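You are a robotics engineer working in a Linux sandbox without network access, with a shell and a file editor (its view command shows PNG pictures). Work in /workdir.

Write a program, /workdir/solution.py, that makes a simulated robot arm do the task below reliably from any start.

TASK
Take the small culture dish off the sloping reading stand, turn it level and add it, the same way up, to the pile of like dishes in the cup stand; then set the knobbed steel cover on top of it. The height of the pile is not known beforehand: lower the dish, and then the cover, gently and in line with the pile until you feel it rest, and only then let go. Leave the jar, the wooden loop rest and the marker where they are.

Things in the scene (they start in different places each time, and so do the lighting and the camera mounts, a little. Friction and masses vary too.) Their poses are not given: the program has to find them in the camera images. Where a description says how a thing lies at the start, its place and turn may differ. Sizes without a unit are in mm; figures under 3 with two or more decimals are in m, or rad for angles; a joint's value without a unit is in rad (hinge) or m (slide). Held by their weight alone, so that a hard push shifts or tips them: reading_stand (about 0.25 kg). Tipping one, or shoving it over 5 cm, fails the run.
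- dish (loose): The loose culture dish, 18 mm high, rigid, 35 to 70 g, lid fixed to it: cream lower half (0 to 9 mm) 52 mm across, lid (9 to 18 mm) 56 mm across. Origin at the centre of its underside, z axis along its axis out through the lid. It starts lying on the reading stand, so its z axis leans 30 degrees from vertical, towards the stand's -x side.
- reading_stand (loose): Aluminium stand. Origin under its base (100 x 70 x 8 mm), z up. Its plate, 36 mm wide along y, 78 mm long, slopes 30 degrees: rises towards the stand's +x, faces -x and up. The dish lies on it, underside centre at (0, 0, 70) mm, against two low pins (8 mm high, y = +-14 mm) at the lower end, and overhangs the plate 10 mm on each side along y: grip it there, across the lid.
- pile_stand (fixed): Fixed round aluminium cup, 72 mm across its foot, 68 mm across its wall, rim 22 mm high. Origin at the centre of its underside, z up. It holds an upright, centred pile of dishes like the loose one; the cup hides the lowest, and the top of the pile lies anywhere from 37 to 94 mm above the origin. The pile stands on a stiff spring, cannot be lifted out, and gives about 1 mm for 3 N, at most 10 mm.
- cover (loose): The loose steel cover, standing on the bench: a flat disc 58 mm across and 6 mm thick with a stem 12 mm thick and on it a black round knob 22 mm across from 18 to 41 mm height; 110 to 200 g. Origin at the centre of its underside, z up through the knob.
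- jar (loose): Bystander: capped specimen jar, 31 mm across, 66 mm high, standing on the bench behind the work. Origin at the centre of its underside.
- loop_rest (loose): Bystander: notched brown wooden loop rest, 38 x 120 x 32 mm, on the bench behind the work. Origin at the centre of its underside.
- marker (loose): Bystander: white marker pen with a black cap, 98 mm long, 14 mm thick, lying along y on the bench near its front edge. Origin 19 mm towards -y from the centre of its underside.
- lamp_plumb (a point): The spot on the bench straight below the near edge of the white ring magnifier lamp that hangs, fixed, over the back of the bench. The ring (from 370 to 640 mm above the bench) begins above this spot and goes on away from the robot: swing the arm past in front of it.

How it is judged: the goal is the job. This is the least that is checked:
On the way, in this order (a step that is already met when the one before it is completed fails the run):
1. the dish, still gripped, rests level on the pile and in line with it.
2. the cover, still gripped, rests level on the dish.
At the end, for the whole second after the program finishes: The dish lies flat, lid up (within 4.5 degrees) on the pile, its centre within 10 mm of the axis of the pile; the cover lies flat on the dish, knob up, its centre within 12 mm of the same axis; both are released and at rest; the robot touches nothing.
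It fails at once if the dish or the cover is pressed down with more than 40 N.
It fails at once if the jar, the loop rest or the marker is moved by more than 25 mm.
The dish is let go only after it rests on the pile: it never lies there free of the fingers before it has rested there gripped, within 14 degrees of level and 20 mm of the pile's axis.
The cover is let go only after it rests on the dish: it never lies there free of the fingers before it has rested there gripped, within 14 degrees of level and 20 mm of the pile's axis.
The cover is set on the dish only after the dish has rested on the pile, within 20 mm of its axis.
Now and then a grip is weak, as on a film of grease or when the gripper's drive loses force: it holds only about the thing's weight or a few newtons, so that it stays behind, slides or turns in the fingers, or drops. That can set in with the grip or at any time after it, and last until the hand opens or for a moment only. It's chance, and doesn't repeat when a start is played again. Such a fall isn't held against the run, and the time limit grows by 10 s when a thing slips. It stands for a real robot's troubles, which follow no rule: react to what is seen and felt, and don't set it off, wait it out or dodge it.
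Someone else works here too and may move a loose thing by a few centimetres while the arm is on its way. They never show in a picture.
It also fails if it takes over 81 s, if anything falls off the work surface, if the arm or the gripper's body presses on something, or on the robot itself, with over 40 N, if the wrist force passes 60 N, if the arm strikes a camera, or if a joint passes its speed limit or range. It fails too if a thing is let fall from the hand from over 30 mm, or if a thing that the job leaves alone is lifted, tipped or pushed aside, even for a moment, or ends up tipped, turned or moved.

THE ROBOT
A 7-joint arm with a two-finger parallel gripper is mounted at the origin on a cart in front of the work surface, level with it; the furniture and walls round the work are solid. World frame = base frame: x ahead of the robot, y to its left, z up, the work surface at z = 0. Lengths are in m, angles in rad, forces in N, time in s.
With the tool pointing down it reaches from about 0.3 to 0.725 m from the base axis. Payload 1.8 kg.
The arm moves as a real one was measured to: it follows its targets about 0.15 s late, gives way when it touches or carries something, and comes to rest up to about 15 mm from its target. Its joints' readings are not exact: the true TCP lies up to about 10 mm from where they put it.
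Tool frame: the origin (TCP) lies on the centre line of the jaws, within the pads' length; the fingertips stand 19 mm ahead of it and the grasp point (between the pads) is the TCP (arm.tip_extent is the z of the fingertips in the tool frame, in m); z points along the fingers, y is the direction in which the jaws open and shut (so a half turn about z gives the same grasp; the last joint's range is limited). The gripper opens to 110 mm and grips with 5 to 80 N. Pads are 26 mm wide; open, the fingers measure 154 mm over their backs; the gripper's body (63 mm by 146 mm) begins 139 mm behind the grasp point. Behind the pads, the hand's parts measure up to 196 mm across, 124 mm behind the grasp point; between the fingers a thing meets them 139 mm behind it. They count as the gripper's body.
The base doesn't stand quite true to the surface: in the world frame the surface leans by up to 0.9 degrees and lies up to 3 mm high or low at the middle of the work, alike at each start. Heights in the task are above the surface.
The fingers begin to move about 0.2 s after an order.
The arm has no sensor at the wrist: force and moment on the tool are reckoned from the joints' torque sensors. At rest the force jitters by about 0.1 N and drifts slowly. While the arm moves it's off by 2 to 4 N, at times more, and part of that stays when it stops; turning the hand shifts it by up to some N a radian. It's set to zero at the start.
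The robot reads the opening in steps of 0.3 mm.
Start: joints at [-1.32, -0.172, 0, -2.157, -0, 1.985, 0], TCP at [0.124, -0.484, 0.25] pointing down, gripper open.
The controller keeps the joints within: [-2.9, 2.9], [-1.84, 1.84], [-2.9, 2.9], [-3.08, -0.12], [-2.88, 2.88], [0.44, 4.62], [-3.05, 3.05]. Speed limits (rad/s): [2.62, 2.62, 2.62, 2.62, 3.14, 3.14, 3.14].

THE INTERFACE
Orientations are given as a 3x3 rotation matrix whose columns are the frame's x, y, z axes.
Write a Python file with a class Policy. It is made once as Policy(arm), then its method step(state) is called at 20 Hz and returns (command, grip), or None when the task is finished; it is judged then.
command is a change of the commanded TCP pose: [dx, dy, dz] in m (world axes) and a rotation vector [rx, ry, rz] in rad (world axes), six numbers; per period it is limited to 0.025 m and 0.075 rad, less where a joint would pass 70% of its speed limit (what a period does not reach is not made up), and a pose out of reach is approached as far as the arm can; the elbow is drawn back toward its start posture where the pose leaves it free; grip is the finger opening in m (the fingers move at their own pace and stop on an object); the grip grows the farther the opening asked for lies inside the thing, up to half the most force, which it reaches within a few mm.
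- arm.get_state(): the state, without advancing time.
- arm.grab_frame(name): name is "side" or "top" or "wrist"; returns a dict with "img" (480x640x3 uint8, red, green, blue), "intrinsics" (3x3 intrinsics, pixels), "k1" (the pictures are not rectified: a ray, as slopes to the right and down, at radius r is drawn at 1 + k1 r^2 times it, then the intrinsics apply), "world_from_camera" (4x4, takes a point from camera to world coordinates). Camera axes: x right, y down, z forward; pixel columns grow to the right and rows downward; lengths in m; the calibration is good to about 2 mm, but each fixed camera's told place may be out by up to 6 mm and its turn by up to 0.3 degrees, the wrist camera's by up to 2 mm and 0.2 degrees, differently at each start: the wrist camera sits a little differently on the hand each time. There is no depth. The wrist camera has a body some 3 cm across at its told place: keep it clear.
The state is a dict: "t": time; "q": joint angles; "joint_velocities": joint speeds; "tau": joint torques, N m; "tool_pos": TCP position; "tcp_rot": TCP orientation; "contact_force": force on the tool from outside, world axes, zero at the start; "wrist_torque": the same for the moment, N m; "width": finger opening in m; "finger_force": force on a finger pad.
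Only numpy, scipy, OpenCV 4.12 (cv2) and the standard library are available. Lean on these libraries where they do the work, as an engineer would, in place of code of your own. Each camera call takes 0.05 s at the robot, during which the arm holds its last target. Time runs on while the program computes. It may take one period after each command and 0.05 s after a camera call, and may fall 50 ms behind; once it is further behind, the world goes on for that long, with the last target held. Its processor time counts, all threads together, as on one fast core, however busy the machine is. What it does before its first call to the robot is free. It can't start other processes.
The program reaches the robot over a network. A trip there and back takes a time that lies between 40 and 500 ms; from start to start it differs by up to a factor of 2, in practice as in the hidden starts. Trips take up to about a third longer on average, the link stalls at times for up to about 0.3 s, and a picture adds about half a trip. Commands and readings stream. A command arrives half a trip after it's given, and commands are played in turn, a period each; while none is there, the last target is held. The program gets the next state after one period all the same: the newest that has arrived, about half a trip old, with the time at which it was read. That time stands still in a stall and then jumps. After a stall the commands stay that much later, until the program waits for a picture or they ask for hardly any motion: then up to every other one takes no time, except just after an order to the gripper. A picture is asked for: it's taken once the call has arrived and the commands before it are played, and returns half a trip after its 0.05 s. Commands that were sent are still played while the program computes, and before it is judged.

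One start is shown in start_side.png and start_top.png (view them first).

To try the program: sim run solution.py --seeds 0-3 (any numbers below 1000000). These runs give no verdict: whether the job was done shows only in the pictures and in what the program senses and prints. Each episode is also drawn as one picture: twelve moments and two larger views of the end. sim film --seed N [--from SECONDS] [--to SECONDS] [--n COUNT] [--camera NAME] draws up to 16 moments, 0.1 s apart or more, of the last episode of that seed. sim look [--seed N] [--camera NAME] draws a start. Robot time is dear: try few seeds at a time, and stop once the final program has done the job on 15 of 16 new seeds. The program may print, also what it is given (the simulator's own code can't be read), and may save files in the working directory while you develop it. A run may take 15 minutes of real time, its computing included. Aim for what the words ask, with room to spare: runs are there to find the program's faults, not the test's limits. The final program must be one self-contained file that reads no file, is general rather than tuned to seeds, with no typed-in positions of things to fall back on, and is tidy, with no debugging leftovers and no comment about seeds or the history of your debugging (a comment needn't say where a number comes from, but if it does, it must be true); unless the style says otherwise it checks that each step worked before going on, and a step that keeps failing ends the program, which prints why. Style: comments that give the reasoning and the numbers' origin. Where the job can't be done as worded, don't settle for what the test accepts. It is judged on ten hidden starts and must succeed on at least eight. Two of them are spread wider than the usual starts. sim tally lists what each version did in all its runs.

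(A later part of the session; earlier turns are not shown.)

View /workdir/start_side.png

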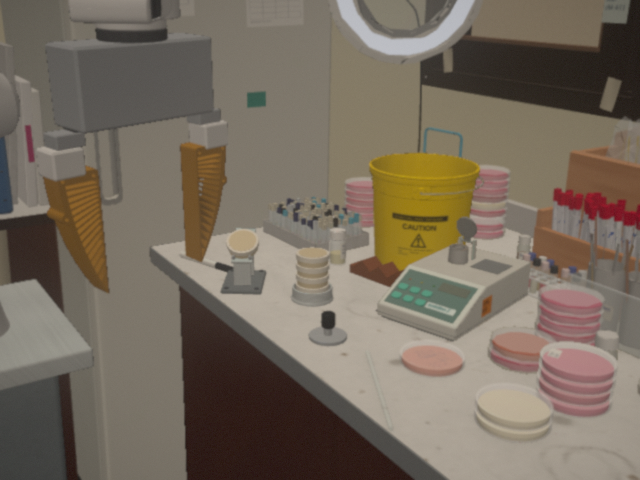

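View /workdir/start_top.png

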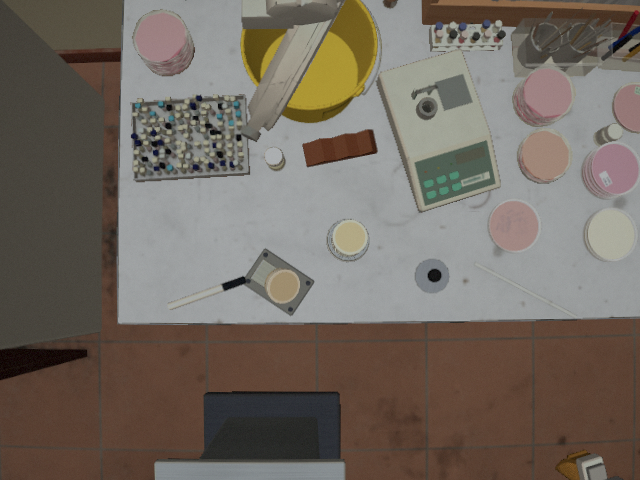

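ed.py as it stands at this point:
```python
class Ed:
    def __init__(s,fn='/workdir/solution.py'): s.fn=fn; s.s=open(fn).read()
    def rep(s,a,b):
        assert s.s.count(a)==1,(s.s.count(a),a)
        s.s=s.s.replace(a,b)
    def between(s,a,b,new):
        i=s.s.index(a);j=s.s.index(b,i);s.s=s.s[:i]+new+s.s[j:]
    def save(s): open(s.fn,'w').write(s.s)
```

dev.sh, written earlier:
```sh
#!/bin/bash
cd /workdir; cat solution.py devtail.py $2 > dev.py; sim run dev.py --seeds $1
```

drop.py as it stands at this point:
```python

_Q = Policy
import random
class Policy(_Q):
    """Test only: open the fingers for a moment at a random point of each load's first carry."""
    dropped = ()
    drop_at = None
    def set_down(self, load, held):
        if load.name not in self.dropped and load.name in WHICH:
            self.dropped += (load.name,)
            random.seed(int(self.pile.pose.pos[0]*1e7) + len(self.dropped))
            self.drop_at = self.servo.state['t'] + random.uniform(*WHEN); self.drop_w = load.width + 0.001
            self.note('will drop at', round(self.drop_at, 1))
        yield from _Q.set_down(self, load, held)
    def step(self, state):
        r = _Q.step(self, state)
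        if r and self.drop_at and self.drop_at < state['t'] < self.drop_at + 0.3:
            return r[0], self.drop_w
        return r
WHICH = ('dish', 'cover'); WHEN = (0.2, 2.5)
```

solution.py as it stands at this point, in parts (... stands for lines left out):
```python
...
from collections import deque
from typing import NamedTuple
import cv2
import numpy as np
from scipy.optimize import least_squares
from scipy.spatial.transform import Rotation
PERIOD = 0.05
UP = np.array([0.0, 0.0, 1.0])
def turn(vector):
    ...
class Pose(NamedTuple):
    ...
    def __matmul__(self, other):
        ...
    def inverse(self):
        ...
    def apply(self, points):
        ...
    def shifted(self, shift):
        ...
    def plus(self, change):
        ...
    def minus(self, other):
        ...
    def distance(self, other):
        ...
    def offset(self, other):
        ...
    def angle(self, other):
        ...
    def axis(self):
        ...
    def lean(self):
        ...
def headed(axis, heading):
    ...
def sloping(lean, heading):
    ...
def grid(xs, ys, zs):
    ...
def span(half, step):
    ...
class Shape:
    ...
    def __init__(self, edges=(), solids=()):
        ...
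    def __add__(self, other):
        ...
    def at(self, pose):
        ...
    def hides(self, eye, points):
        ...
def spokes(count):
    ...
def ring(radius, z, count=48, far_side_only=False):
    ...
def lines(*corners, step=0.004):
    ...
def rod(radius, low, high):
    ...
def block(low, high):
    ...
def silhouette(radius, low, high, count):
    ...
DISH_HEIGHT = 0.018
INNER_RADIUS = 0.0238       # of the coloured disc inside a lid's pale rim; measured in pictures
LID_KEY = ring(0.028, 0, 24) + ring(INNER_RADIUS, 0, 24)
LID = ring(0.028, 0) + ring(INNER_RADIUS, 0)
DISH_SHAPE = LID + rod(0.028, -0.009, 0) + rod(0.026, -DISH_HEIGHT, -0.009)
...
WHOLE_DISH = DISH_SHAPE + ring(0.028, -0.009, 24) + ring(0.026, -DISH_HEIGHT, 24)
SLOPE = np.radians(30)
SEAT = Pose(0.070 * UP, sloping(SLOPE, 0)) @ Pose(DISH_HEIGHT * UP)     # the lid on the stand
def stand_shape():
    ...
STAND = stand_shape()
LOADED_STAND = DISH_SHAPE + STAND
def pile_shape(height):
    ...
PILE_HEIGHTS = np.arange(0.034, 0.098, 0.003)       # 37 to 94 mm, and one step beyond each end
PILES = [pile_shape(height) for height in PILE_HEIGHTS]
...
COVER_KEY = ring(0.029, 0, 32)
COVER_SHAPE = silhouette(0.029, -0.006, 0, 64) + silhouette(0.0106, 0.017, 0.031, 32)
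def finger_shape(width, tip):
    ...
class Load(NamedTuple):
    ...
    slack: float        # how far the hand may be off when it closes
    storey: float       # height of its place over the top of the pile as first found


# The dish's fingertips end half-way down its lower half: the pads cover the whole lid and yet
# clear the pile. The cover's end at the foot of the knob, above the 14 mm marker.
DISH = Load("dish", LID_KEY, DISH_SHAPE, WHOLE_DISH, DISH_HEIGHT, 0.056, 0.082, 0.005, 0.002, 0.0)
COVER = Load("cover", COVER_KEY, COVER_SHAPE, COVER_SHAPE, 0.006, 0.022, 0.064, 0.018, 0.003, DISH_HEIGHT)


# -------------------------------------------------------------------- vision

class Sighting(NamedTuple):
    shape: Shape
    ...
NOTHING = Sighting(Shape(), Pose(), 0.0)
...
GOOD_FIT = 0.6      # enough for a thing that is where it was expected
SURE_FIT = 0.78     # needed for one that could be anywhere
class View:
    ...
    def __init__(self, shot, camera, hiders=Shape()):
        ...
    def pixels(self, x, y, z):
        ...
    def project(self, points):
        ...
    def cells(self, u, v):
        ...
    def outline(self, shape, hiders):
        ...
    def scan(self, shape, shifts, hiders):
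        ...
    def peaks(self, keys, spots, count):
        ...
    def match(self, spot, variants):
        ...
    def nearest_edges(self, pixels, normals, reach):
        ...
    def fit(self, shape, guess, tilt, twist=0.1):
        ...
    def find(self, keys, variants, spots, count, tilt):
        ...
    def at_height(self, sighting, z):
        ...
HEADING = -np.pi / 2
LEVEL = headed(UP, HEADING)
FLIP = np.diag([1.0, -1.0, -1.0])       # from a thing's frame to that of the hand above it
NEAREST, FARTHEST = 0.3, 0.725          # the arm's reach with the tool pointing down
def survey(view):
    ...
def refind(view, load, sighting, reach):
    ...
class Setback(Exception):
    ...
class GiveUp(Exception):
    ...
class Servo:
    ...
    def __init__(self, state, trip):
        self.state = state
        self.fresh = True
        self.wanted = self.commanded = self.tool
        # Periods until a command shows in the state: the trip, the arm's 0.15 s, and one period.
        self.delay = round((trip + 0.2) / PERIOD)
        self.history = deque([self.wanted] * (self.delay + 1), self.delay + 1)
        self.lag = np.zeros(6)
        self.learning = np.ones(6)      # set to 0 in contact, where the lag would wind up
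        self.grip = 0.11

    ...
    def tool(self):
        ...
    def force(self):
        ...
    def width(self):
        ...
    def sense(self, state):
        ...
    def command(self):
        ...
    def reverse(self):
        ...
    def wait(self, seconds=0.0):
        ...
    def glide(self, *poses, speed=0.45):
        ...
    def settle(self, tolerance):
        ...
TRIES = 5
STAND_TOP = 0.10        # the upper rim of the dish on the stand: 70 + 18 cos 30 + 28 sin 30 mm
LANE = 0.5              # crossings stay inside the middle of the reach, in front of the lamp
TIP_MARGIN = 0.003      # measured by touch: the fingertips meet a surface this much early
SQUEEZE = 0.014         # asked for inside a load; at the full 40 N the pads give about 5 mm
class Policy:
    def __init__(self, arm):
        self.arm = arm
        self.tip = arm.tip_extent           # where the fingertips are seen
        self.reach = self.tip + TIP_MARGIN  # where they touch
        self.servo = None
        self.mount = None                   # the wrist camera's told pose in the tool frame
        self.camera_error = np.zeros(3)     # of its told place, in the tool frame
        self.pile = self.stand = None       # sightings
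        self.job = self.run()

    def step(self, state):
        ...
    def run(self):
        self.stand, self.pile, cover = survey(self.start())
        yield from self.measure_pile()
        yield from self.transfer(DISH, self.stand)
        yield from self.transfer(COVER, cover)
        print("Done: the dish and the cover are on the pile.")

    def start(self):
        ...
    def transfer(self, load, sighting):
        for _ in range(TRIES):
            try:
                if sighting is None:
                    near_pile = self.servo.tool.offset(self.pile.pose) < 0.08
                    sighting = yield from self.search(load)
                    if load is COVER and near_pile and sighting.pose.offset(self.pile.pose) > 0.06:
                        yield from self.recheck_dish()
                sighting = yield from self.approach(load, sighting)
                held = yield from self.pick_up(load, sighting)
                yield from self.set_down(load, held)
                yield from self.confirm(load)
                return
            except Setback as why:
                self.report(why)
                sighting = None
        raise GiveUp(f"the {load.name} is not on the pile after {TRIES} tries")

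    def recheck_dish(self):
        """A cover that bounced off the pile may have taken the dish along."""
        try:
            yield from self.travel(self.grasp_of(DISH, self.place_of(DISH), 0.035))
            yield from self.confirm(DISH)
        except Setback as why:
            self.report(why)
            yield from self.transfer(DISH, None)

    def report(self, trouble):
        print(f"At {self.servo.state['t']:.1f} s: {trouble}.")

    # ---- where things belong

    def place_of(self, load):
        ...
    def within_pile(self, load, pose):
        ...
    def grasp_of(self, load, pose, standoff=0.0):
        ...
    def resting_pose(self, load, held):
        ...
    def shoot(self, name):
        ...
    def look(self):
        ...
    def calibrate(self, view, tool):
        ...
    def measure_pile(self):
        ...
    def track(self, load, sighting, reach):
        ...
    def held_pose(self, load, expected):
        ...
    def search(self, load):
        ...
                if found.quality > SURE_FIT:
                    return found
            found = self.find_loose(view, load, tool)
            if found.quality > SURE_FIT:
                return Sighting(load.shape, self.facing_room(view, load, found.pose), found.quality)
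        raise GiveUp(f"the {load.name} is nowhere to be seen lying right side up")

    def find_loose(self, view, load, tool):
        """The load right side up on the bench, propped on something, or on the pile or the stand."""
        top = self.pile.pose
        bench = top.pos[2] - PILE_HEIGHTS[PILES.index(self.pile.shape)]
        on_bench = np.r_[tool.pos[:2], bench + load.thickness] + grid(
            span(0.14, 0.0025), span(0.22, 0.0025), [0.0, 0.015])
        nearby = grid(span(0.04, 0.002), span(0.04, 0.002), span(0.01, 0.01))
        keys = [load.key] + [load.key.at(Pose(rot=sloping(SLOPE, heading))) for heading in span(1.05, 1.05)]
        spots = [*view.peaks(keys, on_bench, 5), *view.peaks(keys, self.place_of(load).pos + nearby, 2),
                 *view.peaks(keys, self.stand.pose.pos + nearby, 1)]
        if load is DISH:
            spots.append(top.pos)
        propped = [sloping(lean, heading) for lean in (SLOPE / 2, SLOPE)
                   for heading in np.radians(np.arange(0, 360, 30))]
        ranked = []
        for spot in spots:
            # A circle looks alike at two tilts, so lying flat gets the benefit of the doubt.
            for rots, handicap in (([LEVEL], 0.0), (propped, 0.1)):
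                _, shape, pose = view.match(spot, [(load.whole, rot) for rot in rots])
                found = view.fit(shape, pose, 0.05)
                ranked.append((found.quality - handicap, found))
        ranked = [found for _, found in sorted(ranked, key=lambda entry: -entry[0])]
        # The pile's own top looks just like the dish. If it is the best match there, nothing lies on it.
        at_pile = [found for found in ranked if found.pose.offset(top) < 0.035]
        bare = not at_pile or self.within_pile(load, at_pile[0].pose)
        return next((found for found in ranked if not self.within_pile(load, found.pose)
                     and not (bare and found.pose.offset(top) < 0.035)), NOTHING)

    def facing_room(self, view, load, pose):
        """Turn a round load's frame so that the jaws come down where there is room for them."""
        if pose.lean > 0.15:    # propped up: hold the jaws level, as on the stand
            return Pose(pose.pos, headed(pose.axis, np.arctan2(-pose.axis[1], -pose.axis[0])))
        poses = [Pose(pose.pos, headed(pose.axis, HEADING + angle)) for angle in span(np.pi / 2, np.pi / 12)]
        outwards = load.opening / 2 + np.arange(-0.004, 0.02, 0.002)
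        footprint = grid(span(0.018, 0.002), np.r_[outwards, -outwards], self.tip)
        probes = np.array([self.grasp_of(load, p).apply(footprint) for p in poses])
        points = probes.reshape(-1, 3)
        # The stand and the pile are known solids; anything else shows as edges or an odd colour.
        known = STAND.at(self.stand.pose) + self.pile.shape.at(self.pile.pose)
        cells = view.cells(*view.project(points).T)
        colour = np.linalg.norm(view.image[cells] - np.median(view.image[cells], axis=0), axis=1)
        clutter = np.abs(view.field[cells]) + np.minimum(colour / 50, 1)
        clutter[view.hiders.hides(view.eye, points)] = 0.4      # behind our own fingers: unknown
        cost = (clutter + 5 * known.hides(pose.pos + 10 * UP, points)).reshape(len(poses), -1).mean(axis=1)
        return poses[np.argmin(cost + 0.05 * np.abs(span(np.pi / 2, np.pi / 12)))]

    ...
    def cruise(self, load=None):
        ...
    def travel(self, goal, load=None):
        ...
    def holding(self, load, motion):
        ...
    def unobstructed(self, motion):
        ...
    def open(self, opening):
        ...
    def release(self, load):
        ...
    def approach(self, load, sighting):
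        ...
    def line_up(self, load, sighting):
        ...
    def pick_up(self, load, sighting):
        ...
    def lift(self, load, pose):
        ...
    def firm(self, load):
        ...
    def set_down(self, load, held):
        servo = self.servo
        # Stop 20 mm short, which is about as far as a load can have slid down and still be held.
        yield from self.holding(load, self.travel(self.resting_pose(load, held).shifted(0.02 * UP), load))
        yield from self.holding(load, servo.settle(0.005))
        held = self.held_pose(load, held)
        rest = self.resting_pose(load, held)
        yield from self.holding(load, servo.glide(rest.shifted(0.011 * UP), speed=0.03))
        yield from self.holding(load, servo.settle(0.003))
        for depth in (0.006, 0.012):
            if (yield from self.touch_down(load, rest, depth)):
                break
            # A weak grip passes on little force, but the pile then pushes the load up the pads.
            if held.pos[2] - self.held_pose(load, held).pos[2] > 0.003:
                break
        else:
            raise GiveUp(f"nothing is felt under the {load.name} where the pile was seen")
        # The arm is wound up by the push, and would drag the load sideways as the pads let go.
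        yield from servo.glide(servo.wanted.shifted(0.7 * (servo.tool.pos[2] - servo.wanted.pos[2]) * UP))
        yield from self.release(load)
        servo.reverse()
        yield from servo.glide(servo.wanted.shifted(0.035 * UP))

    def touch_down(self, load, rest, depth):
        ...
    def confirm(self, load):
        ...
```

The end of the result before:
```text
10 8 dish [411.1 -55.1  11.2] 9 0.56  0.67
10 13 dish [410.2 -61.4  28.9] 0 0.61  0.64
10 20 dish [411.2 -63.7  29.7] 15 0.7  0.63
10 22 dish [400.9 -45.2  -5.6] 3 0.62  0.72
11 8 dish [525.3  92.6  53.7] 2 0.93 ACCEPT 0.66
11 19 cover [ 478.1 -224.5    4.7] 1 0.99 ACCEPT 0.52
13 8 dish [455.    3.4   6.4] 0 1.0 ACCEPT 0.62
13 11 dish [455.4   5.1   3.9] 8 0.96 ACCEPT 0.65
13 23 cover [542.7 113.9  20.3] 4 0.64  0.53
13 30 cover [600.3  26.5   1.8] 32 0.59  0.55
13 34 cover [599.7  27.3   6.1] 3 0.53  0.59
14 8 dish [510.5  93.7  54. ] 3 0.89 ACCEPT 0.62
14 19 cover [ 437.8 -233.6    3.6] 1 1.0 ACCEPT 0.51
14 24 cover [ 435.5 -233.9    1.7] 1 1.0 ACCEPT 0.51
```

```bash
cd /workdir; python3 - <<'E'
from ed import Ed
e=Ed()
e.rep("poses = [Pose(pose.pos, headed(pose.axis, HEADING + angle)) for angle in span(np.pi / 2, np.pi / 12)]",
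"""angles = span(np.pi / 2, np.pi / 12)
        poses = [Pose(pose.pos, headed(self.pile.pose.axis, HEADING + angle)) for angle in angles]""")
e.rep("0.05 * np.abs(span(np.pi / 2, np.pi / 12))","0.05 * np.abs(angles)")
e.save()
E
cat > weak.py <<'E'

_Q = Policy
class Policy(_Q):
    """Test only: barely hold the load during the last centimetre."""
    cap = None
    def touch_down(self, load, *a):
        self.cap = load.width - (0.0016 if load is DISH else 0.002)
        return (yield from _Q.touch_down(self, load, *a))
    def confirm(self, load):
        self.cap = None
        yield from _Q.confirm(self, load)
    def search(self, load):
        self.cap = None
        return (yield from _Q.search(self, load))
    def step(self, state):
        r = _Q.step(self, state)
        return (r[0], max(r[1], self.cap)) if r and self.cap else r
E
./dev.sh 15,16 weak.py | cut -c1-200 | grep -v "track"; sed 's/WHEN = (0.2, 2.5)/WHEN = (2.6, 4.2)/' drop.py > drop2.py; ./dev.sh 17,18 drop2.py | cut -c1-200
```

```text
seed 15: ran (41.03 s, 0.68 s of it while the program computed)
  peaks (forces smoothed over 0.04 s; joint_speed as a share of its limit): {'wrist_N': 3.76, 'joint_speed': 0.35}
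  printed:
      0.3 top pile [475.  61.  55.] q [0.83, 0.7, 1.0] delay 5
      5.7 pile [482.7  55.   40.7] [-0.9  0.9] [1.0, 0.93] cal [-0.9 -1.5 -0.2]
     13.3 held [-1.  -0.5  9.8] [ 0.1 -0. ] [0.77, 0.74] d 0.6 w 51.2 ff 40.0
     16.5 held [-1.  -0.5  9.8] [ 0.1 -0. ] [0.98] d 0.0 w 51.2 ff 40.0
     20.6 touch False [ 0.3 -0.2 -7.8] dF [0.9 0.6 3.4]
     20.6 held [-0.7 -0.4  2.8] [2.1 0.1] [0.56, 0.98] d 7.0 w 54.4 ff 0.8
     30.5 held [-1.9 -0.5 35.7] [-0.1  0. ] [0.98] d 0.8 w 18.0 ff 40.0
     34.4 held [-1.1 -0.3 35.7] [-0.1  0. ] [0.9] d 0.8 w 16.3 ff 30.3
     37.9 touch True [ 0.3 -0.3  0.7] dF [ 0.  -0.4  4.6]
    Done: the dish and the cover are on the pile.
    /workdir/data/run016_5033.pkl
seed 16: ran (44.55 s, 0.47 s of it while the program computed)
  peaks (forces smoothed over 0.04 s; joint_speed as a share of its limit): {'wrist_N': 3.04, 'joint_speed': 0.35}; upsets: ['cover was moved 20 mm at 7.1 s']
  printed:
      0.2 top pile [459.6 118.7  34. ] q [0.92, 0.94, 1.0] delay 5
      5.5 pile [472.8 122.2  42.1] [-0.5 -0.7] [1.0, 0.9] cal [-1.5 -0.1 -1. ]
    At 13.0 s: the grip on the dish is not firm.
     15.7 held [-0.3 -0.1  8.6] [-0.2 -0.1] [0.85] d 0.2 w 48.3 ff 40.0
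     19.4 held [-0.3 -0.1  8.6] [-0.2 -0.1] [0.89] d 0.0 w 48.3 ff 40.0
     23.7 touch False [-0.2 -0.1 -7.9] dF [-0.6 -1.3  2.6]
     23.7 held [-0.4 -0.1 -0.4] [-0.3  0.8] [0.38, 0.98] d 9.0 w 54.4 ff 1.0
     33.7 held [-2.2 -0.3 35.5] [0.1 0.2] [0.96] d 0.3 w 15.7 ff 40.0
     37.7 held [-2.2 -0.3 35.5] [0.1 0.2] [0.89] d 0.0 w 15.7 ff 40.0
     41.4 touch True [ 0.2 -0.1  0.3] dF [0.  0.1 4. ]
    Done: the dish and the cover are on the pile.
    /workdir/data/run017_5226.pkl
seed 15 drawn, picture: /workdir/pics/film_19_15.png
seed 16 drawn, picture: /workdir/pics/film_19_16.png
2 run
seed 17: ran (52.47 s, 0.89 s of it while the program computed)
  peaks (forces smoothed over 0.04 s; joint_speed as a share of its limit): {'wrist_N': 5.03, 'joint_speed': 0.36}
  printed:
      0.3 top pile [ 476.5 -160.7   34. ] q [0.99, 0.83, 1.0] delay 5
      5.2 pile [ 488.3 -167.3   35.6] [-0.8 -0.5] [1.0, 0.85] cal [ 0.9 -0.  -1.5]
      8.2 track dish [520.9 -17.2  78.6] d [10.2 -9.1 -7. ] lean 28.8 [0.88, 0.88] servo [ 0.3 -0.1  1.1]
      9.5 track dish [520.6 -16.5  79.6] d [-0.3  0.7  1. ] lean 28.8 [0.87, 0.92] servo [ 1.6 -0.7  0.1]
     11.5 track dish [520.4 -16.1  80.3] d [-0.2  0.4  0.7] lean 28.7 [0.86, 0.88] servo [ 0.2 -0.5  1.2]
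     13.2 held [-0.6 -0.3  9.7] [-0.2  0. ] [0.95] d 0.4 w 51.2 ff 40.0
     13.2 will drop at 16.0
     16.6 held [-1.4 -0.  29.7] [-0.1 -0. ] [0.18, 0.94] d 20.0 w 56.7 ff 0.0
    At 16.9 s: the dish slipped out of the fingers.
     19.0 search [ 493.3 -169.3   49.6] lean 1.0 q 0.90 head -105 [0.19, 0.26, 0.66, 0.49, 0.56, 0.55, 0.33, 0.44, 0.43, 0.39, 0.21, 0.39, 0.9, 0.92, 0.42, 0.52, 0.18, 0.24, 0.38, 0.58]
     20.9 track dish [ 493.2 -168.2   51.7] d [-0.1  1.1  2.1] lean 1.1 [0.95] servo [ 0.7 -2.   0.5]
     22.1 track dish [ 493.  -167.5   52.8] d [-0.2  0.7  1.1] lean 1.2 [0.96] servo [-1.1 -1.7  0.4]
     24.1 track dish [ 492.5 -167.    54.1] d [-0.5  0.5  1.3] lean 1.5 [0.93] servo [ 0.2 -0.2  1.2]
     25.8 held [-0.8 -0.4  8.9] [0.1 0.3] [0.98] d 0.5 w 51.2 ff 40.0
     28.1 held [-0.9 -0.4  8.9] [0.1 0.3] [0.96] d 0.0 w 51.2 ff 40.0
     32.4 touch True [ 0.3  0.  -2. ] dF [-2.8 -0.2  4.2]
     34.0 track dish [ 488.6 -168.6   53.2] d [ 0.6 -1.1 -0.4] lean 1.1 [0.97] servo [-0.7  0.9  1. ]
     36.9 track cover [ 490.3 -274.7    0.2] d [ 11.2 -11.7  -5.8] lean 1.6 [1.0] servo [ 1.7 -0.1  0.4]
     38.2 track cover [ 490.2 -273.5    0.8] d [-0.1  1.3  0.6] lean 1.7 [1.0] servo [ 1.7 -0.5  2. ]
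     40.1 track cover [ 490.  -272.6    1.3] d [-0.1  0.9  0.5] lean 1.7 [1.0] servo [ 0.4 -0.8  1.7]
     41.7 held [-1.5 -0.3 35.2] [0.  0.1] [1.0] d 0.4 w 18.0 ff 40.0
     41.7 will drop at 45.6
     45.0 held [-1.5 -0.3 35.2] [0.  0.1] [0.91] d 0.0 w 18.0 ff 40.0
     49.2 touch False [ 0.4 -0.1 -8.1] dF [0.4 0.4 2.7]
     49.2 held [ 0.7  0.6 23.9] [-5.8 -1.4] [0.59, 0.7] d 11.6 w 19.5 ff 4.6
     51.0 track cover [ 488.4 -170.1   63.3] d [ 0.5 -2.5  3.7] lean 2.2 [0.9] servo [-0.3 -0.5 -2.1]
    Done: the dish and the cover are on the pile.
    /workdir/data/run019_5106.pkl
seed 18: ran (71.26 s, 1.31 s of it while the program computed)
  peaks (forces smoothed over 0.04 s; joint_speed as a share of its limit): {'wrist_N': 14.41, 'joint_speed': 0.41}; upsets: ['cover was moved 35 mm at 6.7 s']
  printed:
      0.3 top pile [469.  144.1  82. ] q [0.99, 0.94, 1.0] delay 5
      4.8 pile [476.  137.7  85. ] [-1.   0.1] [0.99, 0.84] cal [-1.7  0.3 -0.9]
      7.6 track dish [ 483.4 -137.9   77.3] d [  0.  -12.8  -8.3] lean 28.6 [0.88, 0.9] servo [-1.3 -0.4 -3.2]
      8.9 track dish [ 483.4 -137.4   78.3] d [0.1 0.6 1. ] lean 28.5 [0.88, 0.88] servo [-0.9 -0.3 -0.6]
     10.8 track dish [ 483.5 -136.9   79.1] d [0.1 0.5 0.8] lean 28.7 [0.87, 0.86] servo [-0.2 -0.5  1.2]
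     12.5 held [-1.2 -0.   9.9] [0.1 0. ] [0.85] d 0.5 w 51.2 ff 40.0
     12.5 will drop at 16.2
     15.8 held [-1.2 -0.   9.9] [0.1 0. ] [0.94] d 0.0 w 51.2 ff 40.0
    At 17.0 s: the dish slipped out of the fingers.
     18.9 search [475.2 137.2  98.2] lean 1.0 q 0.85 head -90 [0.15, 0.14, 0.0, 0.0, 0.4, 0.44, 0.33, 0.31, 0.25, 0.38, 0.31, 0.34, 0.85, 0.88, 0.38, 0.39, 0.0, 0.0, 0.62, 0.8]
     20.7 track dish [475.  136.6 100.6] d [-0.1 -0.5  2.4] lean 1.7 [0.9] servo [-0.8 -0.9  0.5]
     21.8 track dish [474.1 136.8 102.5] d [-0.9  0.2  1.9] lean 2.1 [0.78] servo [-0.1  0.  -1.7]
     23.8 track dish [473.4 137.2 103.1] d [-0.7  0.3  0.6] lean 2.3 [0.88] servo [0.1 0.3 1.2]
     25.5 held [-0.3 -0.2  9.5] [0.1 0.2] [0.91] d 0.4 w 51.2 ff 40.0
     27.3 held [-0.3 -0.2  9.5] [0.1 0.2] [0.93] d 0.0 w 51.2 ff 40.0
     31.0 touch True [ 0.4  0.3 -2. ] dF [-0.2 -0.9  4. ]
     32.7 track dish [476.8 137.1 101.9] d [ 1.1 -0.6 -1. ] lean 2.1 [0.79] servo [-1.7 -3.9 -1. ]
     36.1 track cover [ 536.  -308.3    1.7] d [33.2  0.7 -4.3] lean 1.6 [1.0] servo [ 1.6 -1.4 -1.9]
     37.5 track cover [ 536.1 -307.4    1.9] d [0.  0.9 0.2] lean 1.7 [1.0] servo [ 1.5 -0.3  3.4]
    At 40.1 s: the fingers met something on the way in.
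     42.4 search [ 536.8 -310.5    2.2] lean 1.0 q 1.00 head -150 [1.0, 0.65, 0.28, 0.27, 0.2, 0.24, 0.27, 0.31, 0.0, 0.0, 0.0, 0.0, 0.0, 0.0, 0.29, 0.35]
     45.1 track cover [ 536.7 -308.3    1.7] d [-0.   2.2 -0.5] lean 1.0 [1.0] servo [-0.3 -1.9 -1.5]
     46.5 track cover [ 536.8 -307.4    1.9] d [0.1 0.9 0.2] lean 1.0 [1.0] servo [0.5 1.1 1.6]
     48.3 track cover [ 536.7 -306.5    2. ] d [-0.1  0.9  0.2] lean 1.0 [1.0] servo [ 0.7 -0.5  1.6]
     50.0 held [-0.7  0.  35.4] [ 0.2 -0. ] [0.96] d 0.6 w 18.0 ff 40.0
     50.0 will drop at 53.4
    At 54.3 s: the cover slipped out of the fingers.
     56.0 search [454.7 136.2 109.4] lean 1.0 q 0.98 head -90 [0.24, 0.41, 0.45, 0.5, 0.3, 0.35, 0.25, 0.38, 0.26, 0.29, 0.98, 0.64, 0.54, 0.54, 0.0, 0.0]
     58.0 track cover [455.7 136.1 109.1] d [ 1.  -0.2 -0.3] lean 1.5 [0.98] servo [-0.5  0.4  1.1]
     59.1 track cover [454.9 136.8 109.5] d [-0.8  0.8  0.4] lean 1.5 [0.97] servo [-0.3  0.  -1.6]
     61.0 track cover [454.2 137.2 110.2] d [-0.7  0.4  0.7] lean 1.6 [0.95] servo [ 0.2 -0.2  1.8]
     62.6 held [-1.1 -0.2 35.1] [-0.1  0.1] [0.92] d 0.6 w 15.7 ff 40.0
     64.5 held [-1.1 -0.2 35.1] [-0.1  0.1] [0.96] d 0.0 w 15.7 ff 40.0
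     68.1 touch True [ 0.3  0.5 -0.9] dF [ 0.8 -0.2  2.9]
     69.8 track cover [475.9 136.1 111.4] d [ 0.3 -1.7  2.5] lean 1.8 [0.91] servo [-2.3 -2.8 -2.6]
    Done: the dish and the cover are on the pile.
    /workdir/data/run018_4836.pkl
seed 17 drawn, picture: /workdir/pics/film_21_17.png
seed 18 drawn, picture: /workdir/pics/film_21_18.png
2 run
```

```bash
cd /workdir; python3 - <<'E'
from ed import Ed
e=Ed()
e.rep("0.006, 0.022, 0.064,","0.006, 0.022, 0.052,")
e.rep("        self.grip = 0.11\n","        self.grip = DISH.opening\n")
e.rep("self.pile = self.stand = None       # sightings","self.stand = self.pile = self.cover = None      # sightings")
e.between("        self.stand, self.pile, cover = survey","        print(\"Done",'''        self.stand, self.pile, self.cover = survey(self.start())
        yield from self.measure_pile()
        yield from self.transfer(DISH, self.stand)
        # Look the cover over from above first: it may have been pushed up against something.
        cover = yield from self.search(COVER, self.cover.pose)
        yield from self.transfer(COVER, cover)
''')
e.between("                    near_pile = self.servo","                sighting = yield from self.approach",'''                    sighting = yield from self.recover(load)
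''')
e.between("    def recheck_dish","    def report",'''    def recover(self, load):
        """After a setback, with the hand empty, find the load again."""
        lost = self.servo.tool
        self.servo.learning[:] = 1
        yield from self.open(load.opening)
        sighting = yield from self.search(load, lost)
        if load is COVER and lost.offset(self.pile.pose) < 0.08 and sighting.pose.offset(self.pile.pose) > 0.06:
            # The cover has bounced off the pile, and may have taken the dish along.
            try:
                yield from self.travel(self.grasp_of(DISH, self.place_of(DISH), 0.035))
                yield from self.confirm(DISH)
            except Setback as why:
                self.report(why)
                yield from self.transfer(DISH, None)
        return sighting

''')
e.between("    def search(self, load):","    def find_loose",'''    def search(self, load, near):
        """Find a load from above: at the given place first, then further along the bench."""
        for shift in (0.0, -0.15, 0.15):
            # High enough to clear even a cover that has fallen onto the pile.
            lookout = np.array([min(near.pos[0], LANE), near.pos[1] + shift, self.cruise() + 0.025])
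            yield from self.travel(Pose(lookout, LEVEL @ FLIP))
            yield from self.open(0.11)      # wide, to hide less of the bench
            view, tool = self.look()
            found = refind(view, load, self.stand if load is DISH else self.cover, 0.08)
            if found.quality < SURE_FIT or self.within_pile(load, found.pose):
                found = self.find_loose(view, load, tool)._replace(shape=load.shape)
            if found.quality > SURE_FIT:
                if found.shape is LOADED_STAND:
                    return found
                return found._replace(pose=self.facing_room(view, load, found.pose))
        raise GiveUp(f"the {load.name} is nowhere to be seen lying right side up")

''')
e.rep("for depth in (0.006, 0.012):","for depth in (0.005, 0.011, 0.017):")
e.save()
e=Ed('/workdir/devtail.py')
e.rep("def search(self, load):\n        r = yield from _P.search(self, load)","def search(self, load, *a):\n        r = yield from _P.search(self, load, *a)")
e.save()
E
./dev.sh 18-23 | cut -c1-180
```

```text
seed 18: ran (42.5 s, 0.47 s of it while the program computed)
  peaks (forces smoothed over 0.04 s; joint_speed as a share of its limit): {'wrist_N': 5.15, 'joint_speed': 0.4}; upsets: ['cover was moved 35 mm at 6.8 s']
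  printed:
      0.3 top pile [469.  144.1  82. ] q [0.99, 0.94, 1.0] delay 5
      4.8 pile [476.1 137.8  84.6] [-1.   0.1] [1.0, 0.79] cal [-1.6  0.4 -1.2]
      7.6 track dish [ 483.6 -137.6   76.9] d [  0.3 -12.5  -8.7] lean 28.5 [0.87, 0.84] servo [-1.6 -0.3 -3.5]
      8.9 track dish [ 483.7 -137.1   78. ] d [0.1 0.5 1.1] lean 28.5 [0.85, 0.86] servo [-0.8 -0.5 -0.9]
     10.8 track dish [ 483.7 -136.6   78.9] d [0.1 0.5 0.9] lean 28.6 [0.86, 0.84] servo [-0.2 -0.5  1.3]
     12.5 held [-1.2 -0.2  9.8] [0.1 0. ] [0.87] d 0.6 w 51.2 ff 40.0
     15.8 held [-1.2 -0.2  9.8] [0.1 0. ] [0.93] d 0.0 w 51.2 ff 40.0
     19.3 touch True [-0.3 -0.2 -0.4] dF [0.  0.4 4.9]
     20.9 track dish [476.6 137.4 101.6] d [ 0.8 -0.4 -1.1] lean 1.9 [0.83] servo [-1.5 -3.1 -1.9]
     23.7 search [ 536.4 -310.6    1.3] lean 1.0 q 1.00 head -150 [1.0]
     26.2 track cover [ 536.6 -308.6    1.3] d [ 0.2  1.9 -0. ] lean 1.0 [0.99] servo [ 1.3 -1.  -2. ]
     27.5 track cover [ 536.8 -307.7    1.4] d [0.2 0.9 0.1] lean 1.0 [0.98] servo [-0.3  0.6  2.3]
     29.4 track cover [ 536.8 -306.7    1.4] d [-0.  1. -0.] lean 1.0 [0.99] servo [ 0.7 -0.6  1.6]
     31.1 held [-0.7 -0.3 35.6] [0.1 0.1] [0.98] d 0.5 w 18.0 ff 40.0
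     35.6 held [-0.8 -0.3 35.6] [0.1 0.1] [0.96] d 0.1 w 18.0 ff 40.0
     39.4 touch True [ 0.   0.2 -1. ] dF [-0.3 -0.2  4.6]
     41.0 track cover [476.7 139.4 103.5] d [ 1.1  1.6 -5.2] lean 0.9 [0.78] servo [-2.5 -1.9 -3.1]
    Done: the dish and the cover are on the pile.
    /workdir/data/run020_4836.pkl
seed 19: ran (46.51 s, 0.6 s of it while the program computed)
  peaks (forces smoothed over 0.04 s; joint_speed as a share of its limit): {'wrist_N': 4.17, 'joint_speed': 0.34}
  printed:
      0.3 top pile [515.7 106.7  55. ] q [0.98, 0.91, 1.0] delay 5
      5.8 pile [521.2  98.6  55.8] [-1.2 -0.6] [1.0, 0.93] cal [-0.6 -0.9  0.1]
      8.8 track dish [ 531.1 -167.1   75.2] d [ -0.6 -13.1 -10.4] lean 30.9 [0.81, 1.0] servo [-5.8  1.4 -2.2]
     10.2 track dish [ 530.9 -166.    76.2] d [-0.2  1.1  1. ] lean 30.8 [0.82, 1.0] servo [-0.  -0.8 -1.9]
     12.2 track dish [ 531.1 -165.6   77.3] d [0.2 0.4 1.2] lean 30.6 [0.82, 0.99] servo [-0.1  0.   0.8]
     13.9 held [-0.5 -0.5  8.9] [-0.2 -0.5] [0.95] d 0.5 w 51.2 ff 40.0
     17.6 held [-0.6 -0.5  8.9] [-0.2 -0.5] [0.95] d 0.1 w 51.2 ff 40.0
     21.5 touch True [ 0.7 -1.3 -1.4] dF [-0.5  0.9  5.1]
     23.2 track dish [522.8  96.   73.3] d [ 2.  -2.5 -0.5] lean 1.6 [0.99] servo [-1.3 -4.9 -2. ]
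     26.3 search [ 472.5 -322.5    0.2] lean 1.3 q 1.00 head -90 [1.0]
     28.0 track cover [ 471.6 -319.8   -0.7] d [-1.   2.7 -0.9] lean 2.1 [0.97] servo [-0.1 -0.9 -1.3]
     29.4 track cover [ 472.1 -318.4    0.5] d [0.6 1.4 1.1] lean 1.9 [0.99] servo [ 0.2 -0.8 -0. ]
     31.3 track cover [ 472.1 -317.5    1. ] d [-0.1  0.9  0.5] lean 1.9 [0.93] servo [ 0.3 -0.4  2. ]
    At 32.4 s: the grip on the cover is not firm.
     33.5 track cover [ 473.1 -317.5    1.1] d [1.  0.  0.1] lean 1.9 [0.97] servo [ 1.  -0.6 -0.4]
     35.1 held [-0.6 -0.3 33.4] [0.  0.1] [0.98] d 0.3 w 15.7 ff 40.0
     39.7 held [-0.5 -0.3 33.4] [0.  0.1] [0.98] d 0.1 w 15.7 ff 40.0
     43.2 touch True [ 0.5 -0.   1. ] dF [-1.   1.6  4.3]
     44.9 track cover [522.   97.5  80. ] d [ 1.3 -0.8  0.2] lean 1.3 [0.94] servo [-2.2 -3.  -3.7]
    Done: the dish and the cover are on the pile.
    /workdir/data/run023_5318.pkl
seed 20: ran (50.24 s, 0.84 s of it while the program computed)
  peaks (forces smoothed over 0.04 s; joint_speed as a share of its limit): {'wrist_N': 3.38, 'joint_speed': 0.41}; upsets: ['cover was moved 26 mm at 2.1 s']
  printed:
      0.3 top pile [543.2   6.2  37. ] q [0.95, 0.85, 1.0] delay 5
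      6.0 pile [552.6   8.3  51.7] [ 0.2 -0.3] [1.0, 0.69] cal [-0.6  0.2 -0.6]
      8.8 track dish [ 540.1 -134.7   76.6] d [ 5.3 -0.2 -9. ] lean 30.8 [0.9, 0.99] servo [-6.2  2.8 -2.1]
     10.1 track dish [ 539.6 -134.1   77.7] d [-0.5  0.6  1.2] lean 30.8 [0.93, 1.0] servo [-0.9 -1.5 -2. ]
     12.1 track dish [ 539.6 -133.6   78.5] d [0.  0.5 0.8] lean 30.8 [0.92, 0.98] servo [-0.2 -0.3  1.2]
    At 13.2 s: the grip on the dish is not firm.
     15.2 track dish [ 539.7 -133.6   78.6] d [0.  0.  0.1] lean 30.7 [0.89, 0.96] servo [1.4 1.  0.3]
    At 16.3 s: the grip on the dish is not firm.
     17.4 track dish [ 539.7 -133.6   78.5] d [ 0.1  0.  -0. ] lean 30.7 [0.91, 0.96] servo [0.8 0.9 0.2]
     19.1 held [ 0.3 -0.1  8.6] [-0.4 -0.2] [0.91] d 0.8 w 48.3 ff 40.0
     22.4 held [ 0.1 -0.2  8.6] [-0.4 -0.2] [0.77, 0.77] d 0.2 w 48.3 ff 40.0
     26.4 touch True [ 0.7 -0.1 -2.4] dF [-1.8 -1.1  3.7]
     28.1 track dish [554.2   7.2  68.3] d [ 1.6 -1.  -1.4] lean 1.5 [0.74] servo [-1.7 -2.5 -1.7]
     31.2 search [ 422.3 -318.4    1.5] lean 0.3 q 1.00 head -165 [1.0]
     34.0 track cover [ 423.1 -316.4    0.9] d [ 0.8  2.  -0.6] lean 0.3 [1.0] servo [ 0.2 -1.  -0.6]
     35.2 track cover [ 423.2 -315.4    1.3] d [0.1 1.  0.3] lean 0.4 [0.99] servo [ 0.4  0.3 -0.2]
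     37.2 track cover [ 423.1 -314.6    1.5] d [-0.   0.8  0.2] lean 0.5 [0.92] servo [0.7 0.6 1.8]
     38.8 held [ 0.5 -0.3 35.5] [-0.3  0.3] [0.98] d 0.5 w 15.7 ff 40.0
     43.0 held [ 0.5 -0.5 35.5] [-0.3  0.3] [0.93] d 0.1 w 15.7 ff 40.0
     47.1 touch True [ 0.4 -1.4 -2.5] dF [-1.3 -0.6  5. ]
     48.7 track cover [554.1   5.   75.8] d [ 1.4 -3.1  0.1] lean 1.3 [0.9] servo [-2.1 -3.9 -2.4]
    Done: the dish and the cover are on the pile.
    /workdir/data/run022_5351.pkl
seed 21: ran (39.58 s, 0.8 s of it while the program computed)
  peaks (forces smoothed over 0.04 s; joint_speed as a share of its limit): {'wrist_N': 4.7, 'joint_speed': 0.34}
  printed:
      0.2 top pile [562.8 -96.2  67. ] q [0.87, 0.87, 1.0] delay 5
      4.3 pile [ 563.  -107.3   88.7] [-0.5  0.2] [1.0, 0.91] cal [0.2 0.2 0.1]
      7.4 track dish [524.3  42.7  82.6] d [  1.4 -13.   -3. ] lean 29.4 [0.95, 0.98] servo [-0.9 -0.2  1.2]
      8.6 track dish [523.5  43.2  82.7] d [-0.9  0.5  0.1] lean 29.3 [0.93, 0.96] servo [2.3 0.5 0.2]
     10.6 track dish [522.6  43.2  83.3] d [-0.9  0.   0.6] lean 29.1 [0.9, 0.93] servo [ 0.4 -0.3  1.1]
     12.2 held [-0.  -0.1  9.1] [-0.3  0. ] [0.99] d 1.0 w 51.2 ff 40.0
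     15.4 held [-0.1 -0.1  9.1] [-0.3  0. ] [0.98] d 0.1 w 51.2 ff 40.0
     18.8 touch True [ 0.8 -0.4  1.6] dF [-2.  -0.2  5. ]
     20.6 track dish [ 564.4 -107.9  106.6] d [ 1.6 -0.7 -0.1] lean 0.8 [1.0] servo [-2.9  2.  -1.7]
     23.0 search [ 479.1 -251.6   -0.5] lean 0.6 q 1.00 head -105 [1.0]
     24.6 track cover [ 478.7 -248.9    0.7] d [-0.4  2.7  1.2] lean 1.6 [0.99] servo [-0.5 -2.  -0.8]
     25.8 track cover [ 478.9 -247.9    1.5] d [0.2 1.  0.8] lean 1.6 [0.98] servo [0.6 1.7 0.1]
     27.7 track cover [ 478.8 -246.9    1.6] d [-0.1  1.   0. ] lean 1.4 [0.93] servo [ 0.3 -0.4  1.9]
     29.4 held [-1.7 -0.2 35.8] [ 0.2 -0.1] [1.0] d 0.4 w 18.0 ff 40.0
     32.8 held [-1.7 -0.1 35.8] [ 0.2 -0.1] [0.98] d 0.0 w 18.0 ff 40.0
     36.2 touch True [0.7 0.1 0.8] dF [-1.2  0.   4.2]
     38.0 track cover [ 563.8 -109.3  114.7] d [ 1.  -2.1  2. ] lean 1.9 [0.94] servo [-3.4 -0.8 -3.1]
    Done: the dish and the cover are on the pile.
    /workdir/data/run021_5224.pkl
seed 22: ran (43.47 s, 0.82 s of it while the program computed)
  peaks (forces smoothed over 0.04 s; joint_speed as a share of its limit): {'wrist_N': 4.27, 'joint_speed': 0.37}
  printed:
      0.3 top pile [488.2  50.2  61. ] q [0.94, 0.86, 0.99] delay 5
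      5.6 pile [498.6  52.4  59.4] [-1.  -0.1] [1.0, 0.92] cal [-1.   0.5  0.5]
      8.7 track dish [ 536.5 -157.    75.5] d [  4.6  -2.2 -10.1] lean 28.2 [0.91, 0.98] servo [-4.  -0.8 -4. ]
     10.0 track dish [ 536.6 -156.7   77. ] d [0.1 0.3 1.5] lean 28.3 [0.92, 0.97] servo [-0.2 -1.4 -2.1]
     12.4 track dish [ 536.7 -156.5   78.1] d [0.1 0.2 1.2] lean 28.4 [0.88, 0.92] servo [-0.2  0.9  1. ]
     14.0 held [ 0.4 -0.3  8.5] [ 0.1 -0.4] [0.96] d 0.3 w 51.2 ff 40.0
     17.3 held [ 0.4 -0.2  8.5] [ 0.1 -0.4] [0.96] d 0.0 w 51.2 ff 40.0
     20.9 touch True [ 0.4 -0.  -0.3] dF [-1.3 -0.5  3.8]
     22.5 track dish [499.7  52.2  76.4] d [ 1.5 -0.2 -1. ] lean 1.5 [1.0] servo [-1.8 -2.7 -1.1]
     25.5 search [ 470.5 -344.6    1. ] lean 1.0 q 1.00 head -105 [1.0]
     27.1 track cover [ 470.4 -342.1    0.3] d [-0.1  2.4 -0.8] lean 1.9 [0.98] servo [ 0.4 -0.4 -1. ]
     28.5 track cover [ 471.  -340.8    0.9] d [0.6 1.4 0.6] lean 1.8 [0.98] servo [ 0.3 -0.1 -0.2]
     30.5 track cover [ 471.  -339.8    1. ] d [0.1 0.9 0.2] lean 1.8 [0.91] servo [ 0.3 -0.4  1.8]
     32.1 held [-1.8 -0.3 35.6] [0.2 0.2] [1.0] d 0.6 w 18.0 ff 40.0
     36.3 held [-1.8 -0.3 35.6] [0.2 0.2] [0.98] d 0.0 w 18.0 ff 40.0
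     40.2 touch True [ 0.4  0.3 -1.1] dF [-1.1 -0.8  4.8]
     41.9 track cover [499.2  50.2  87. ] d [ 1.1 -2.1  3.6] lean 1.9 [0.9] servo [-2.6 -1.6 -2.6]
    Done: the dish and the cover are on the pile.
    /workdir/data/run024_5337.pkl
seed 23: ran (42.88 s, 0.51 s of it while the program computed)
  peaks (forces smoothed over 0.04 s; joint_speed as a share of its limit): {'wrist_N': 3.64, 'joint_speed': 0.34}; upsets: ['cover was moved 27 mm at 1.7 s']
  printed:
      0.3 top pile [ 506.8 -134.9   67. ] q [0.92, 0.73, 1.0] delay 5
      5.1 pile [ 512.5 -134.6   36.6] [-0.3 -0.4] [1.0, 0.87] cal [-1.3  0.2 -0.4]
      9.1 track dish [504.7   9.7  82.7] d [ 5.3 -3.3 -2.8] lean 29.5 [0.87, 0.93] servo [ 3.2  0.2 -1. ]
     10.5 track dish [504.2  10.3  83.1] d [-0.6  0.5  0.4] lean 29.6 [0.87, 0.9] servo [ 2.3 -1.7 -2.6]
     12.6 track dish [503.1  10.2  83.4] d [-1.1 -0.1  0.3] lean 29.4 [0.84, 0.89] servo [ 0.3 -1.2  0.6]
     14.3 held [-0.1  0.   9. ] [-0.3 -0.1] [0.93] d 0.7 w 51.2 ff 40.0
     17.7 held [-0.2  0.1  9. ] [-0.3 -0.1] [0.94] d 0.1 w 51.2 ff 40.0
     21.4 touch True [ 0.4  0.3 -0. ] dF [-1.1 -0.1  5.4]
     23.1 track dish [ 513.3 -134.7   54.1] d [ 0.8  0.1 -0.5] lean 1.1 [0.92] servo [-0.2  2.8 -0.8]
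     25.7 search [ 482.6 -280.4   -0.3] lean 0.5 q 1.00 head -90 [1.0]
     27.5 track cover [ 482.4 -278.5    0.9] d [-0.2  1.9  1.2] lean 1.9 [0.98] servo [ 0.7 -1.5 -0.6]
     28.8 track cover [ 482.9 -277.3    1.8] d [0.5 1.2 1. ] lean 1.8 [0.97] servo [0.4 0.6 0.4]
     30.8 track cover [ 482.8 -276.4    2.1] d [-0.1  0.8  0.3] lean 1.7 [0.92] servo [ 0.3 -0.5  1.8]
     32.5 held [-1.8 -0.1 35.5] [0.2 0.2] [0.98] d 0.3 w 18.0 ff 40.0
     35.8 held [-1.7 -0.2 35.5] [0.2 0.2] [0.88] d 0.1 w 18.0 ff 40.0
     39.7 touch True [ 0.2  0.  -1.2] dF [-1.7  1.5  5.6]
     41.4 track cover [ 512.6 -136.3   60.2] d [ 0.2 -1.5 -0.4] lean 1.7 [0.93] servo [-2.  -1.3 -2.6]
    Done: the dish and the cover are on the pile.
    /workdir/data/run025_4995.pkl
seed 18 drawn, picture: /workdir/pics/film_27_18.png
seed 19 drawn, picture: /workdir/pics/film_27_19.png
seed 20 drawn, picture: /workdir/pics/film_27_20.png
seed 21 drawn, picture: /workdir/pics/film_27_21.png
seed 22 drawn, picture: /workdir/pics/film_27_22.png
seed 23 drawn, picture: /workdir/pics/film_27_23.png
6 run
```

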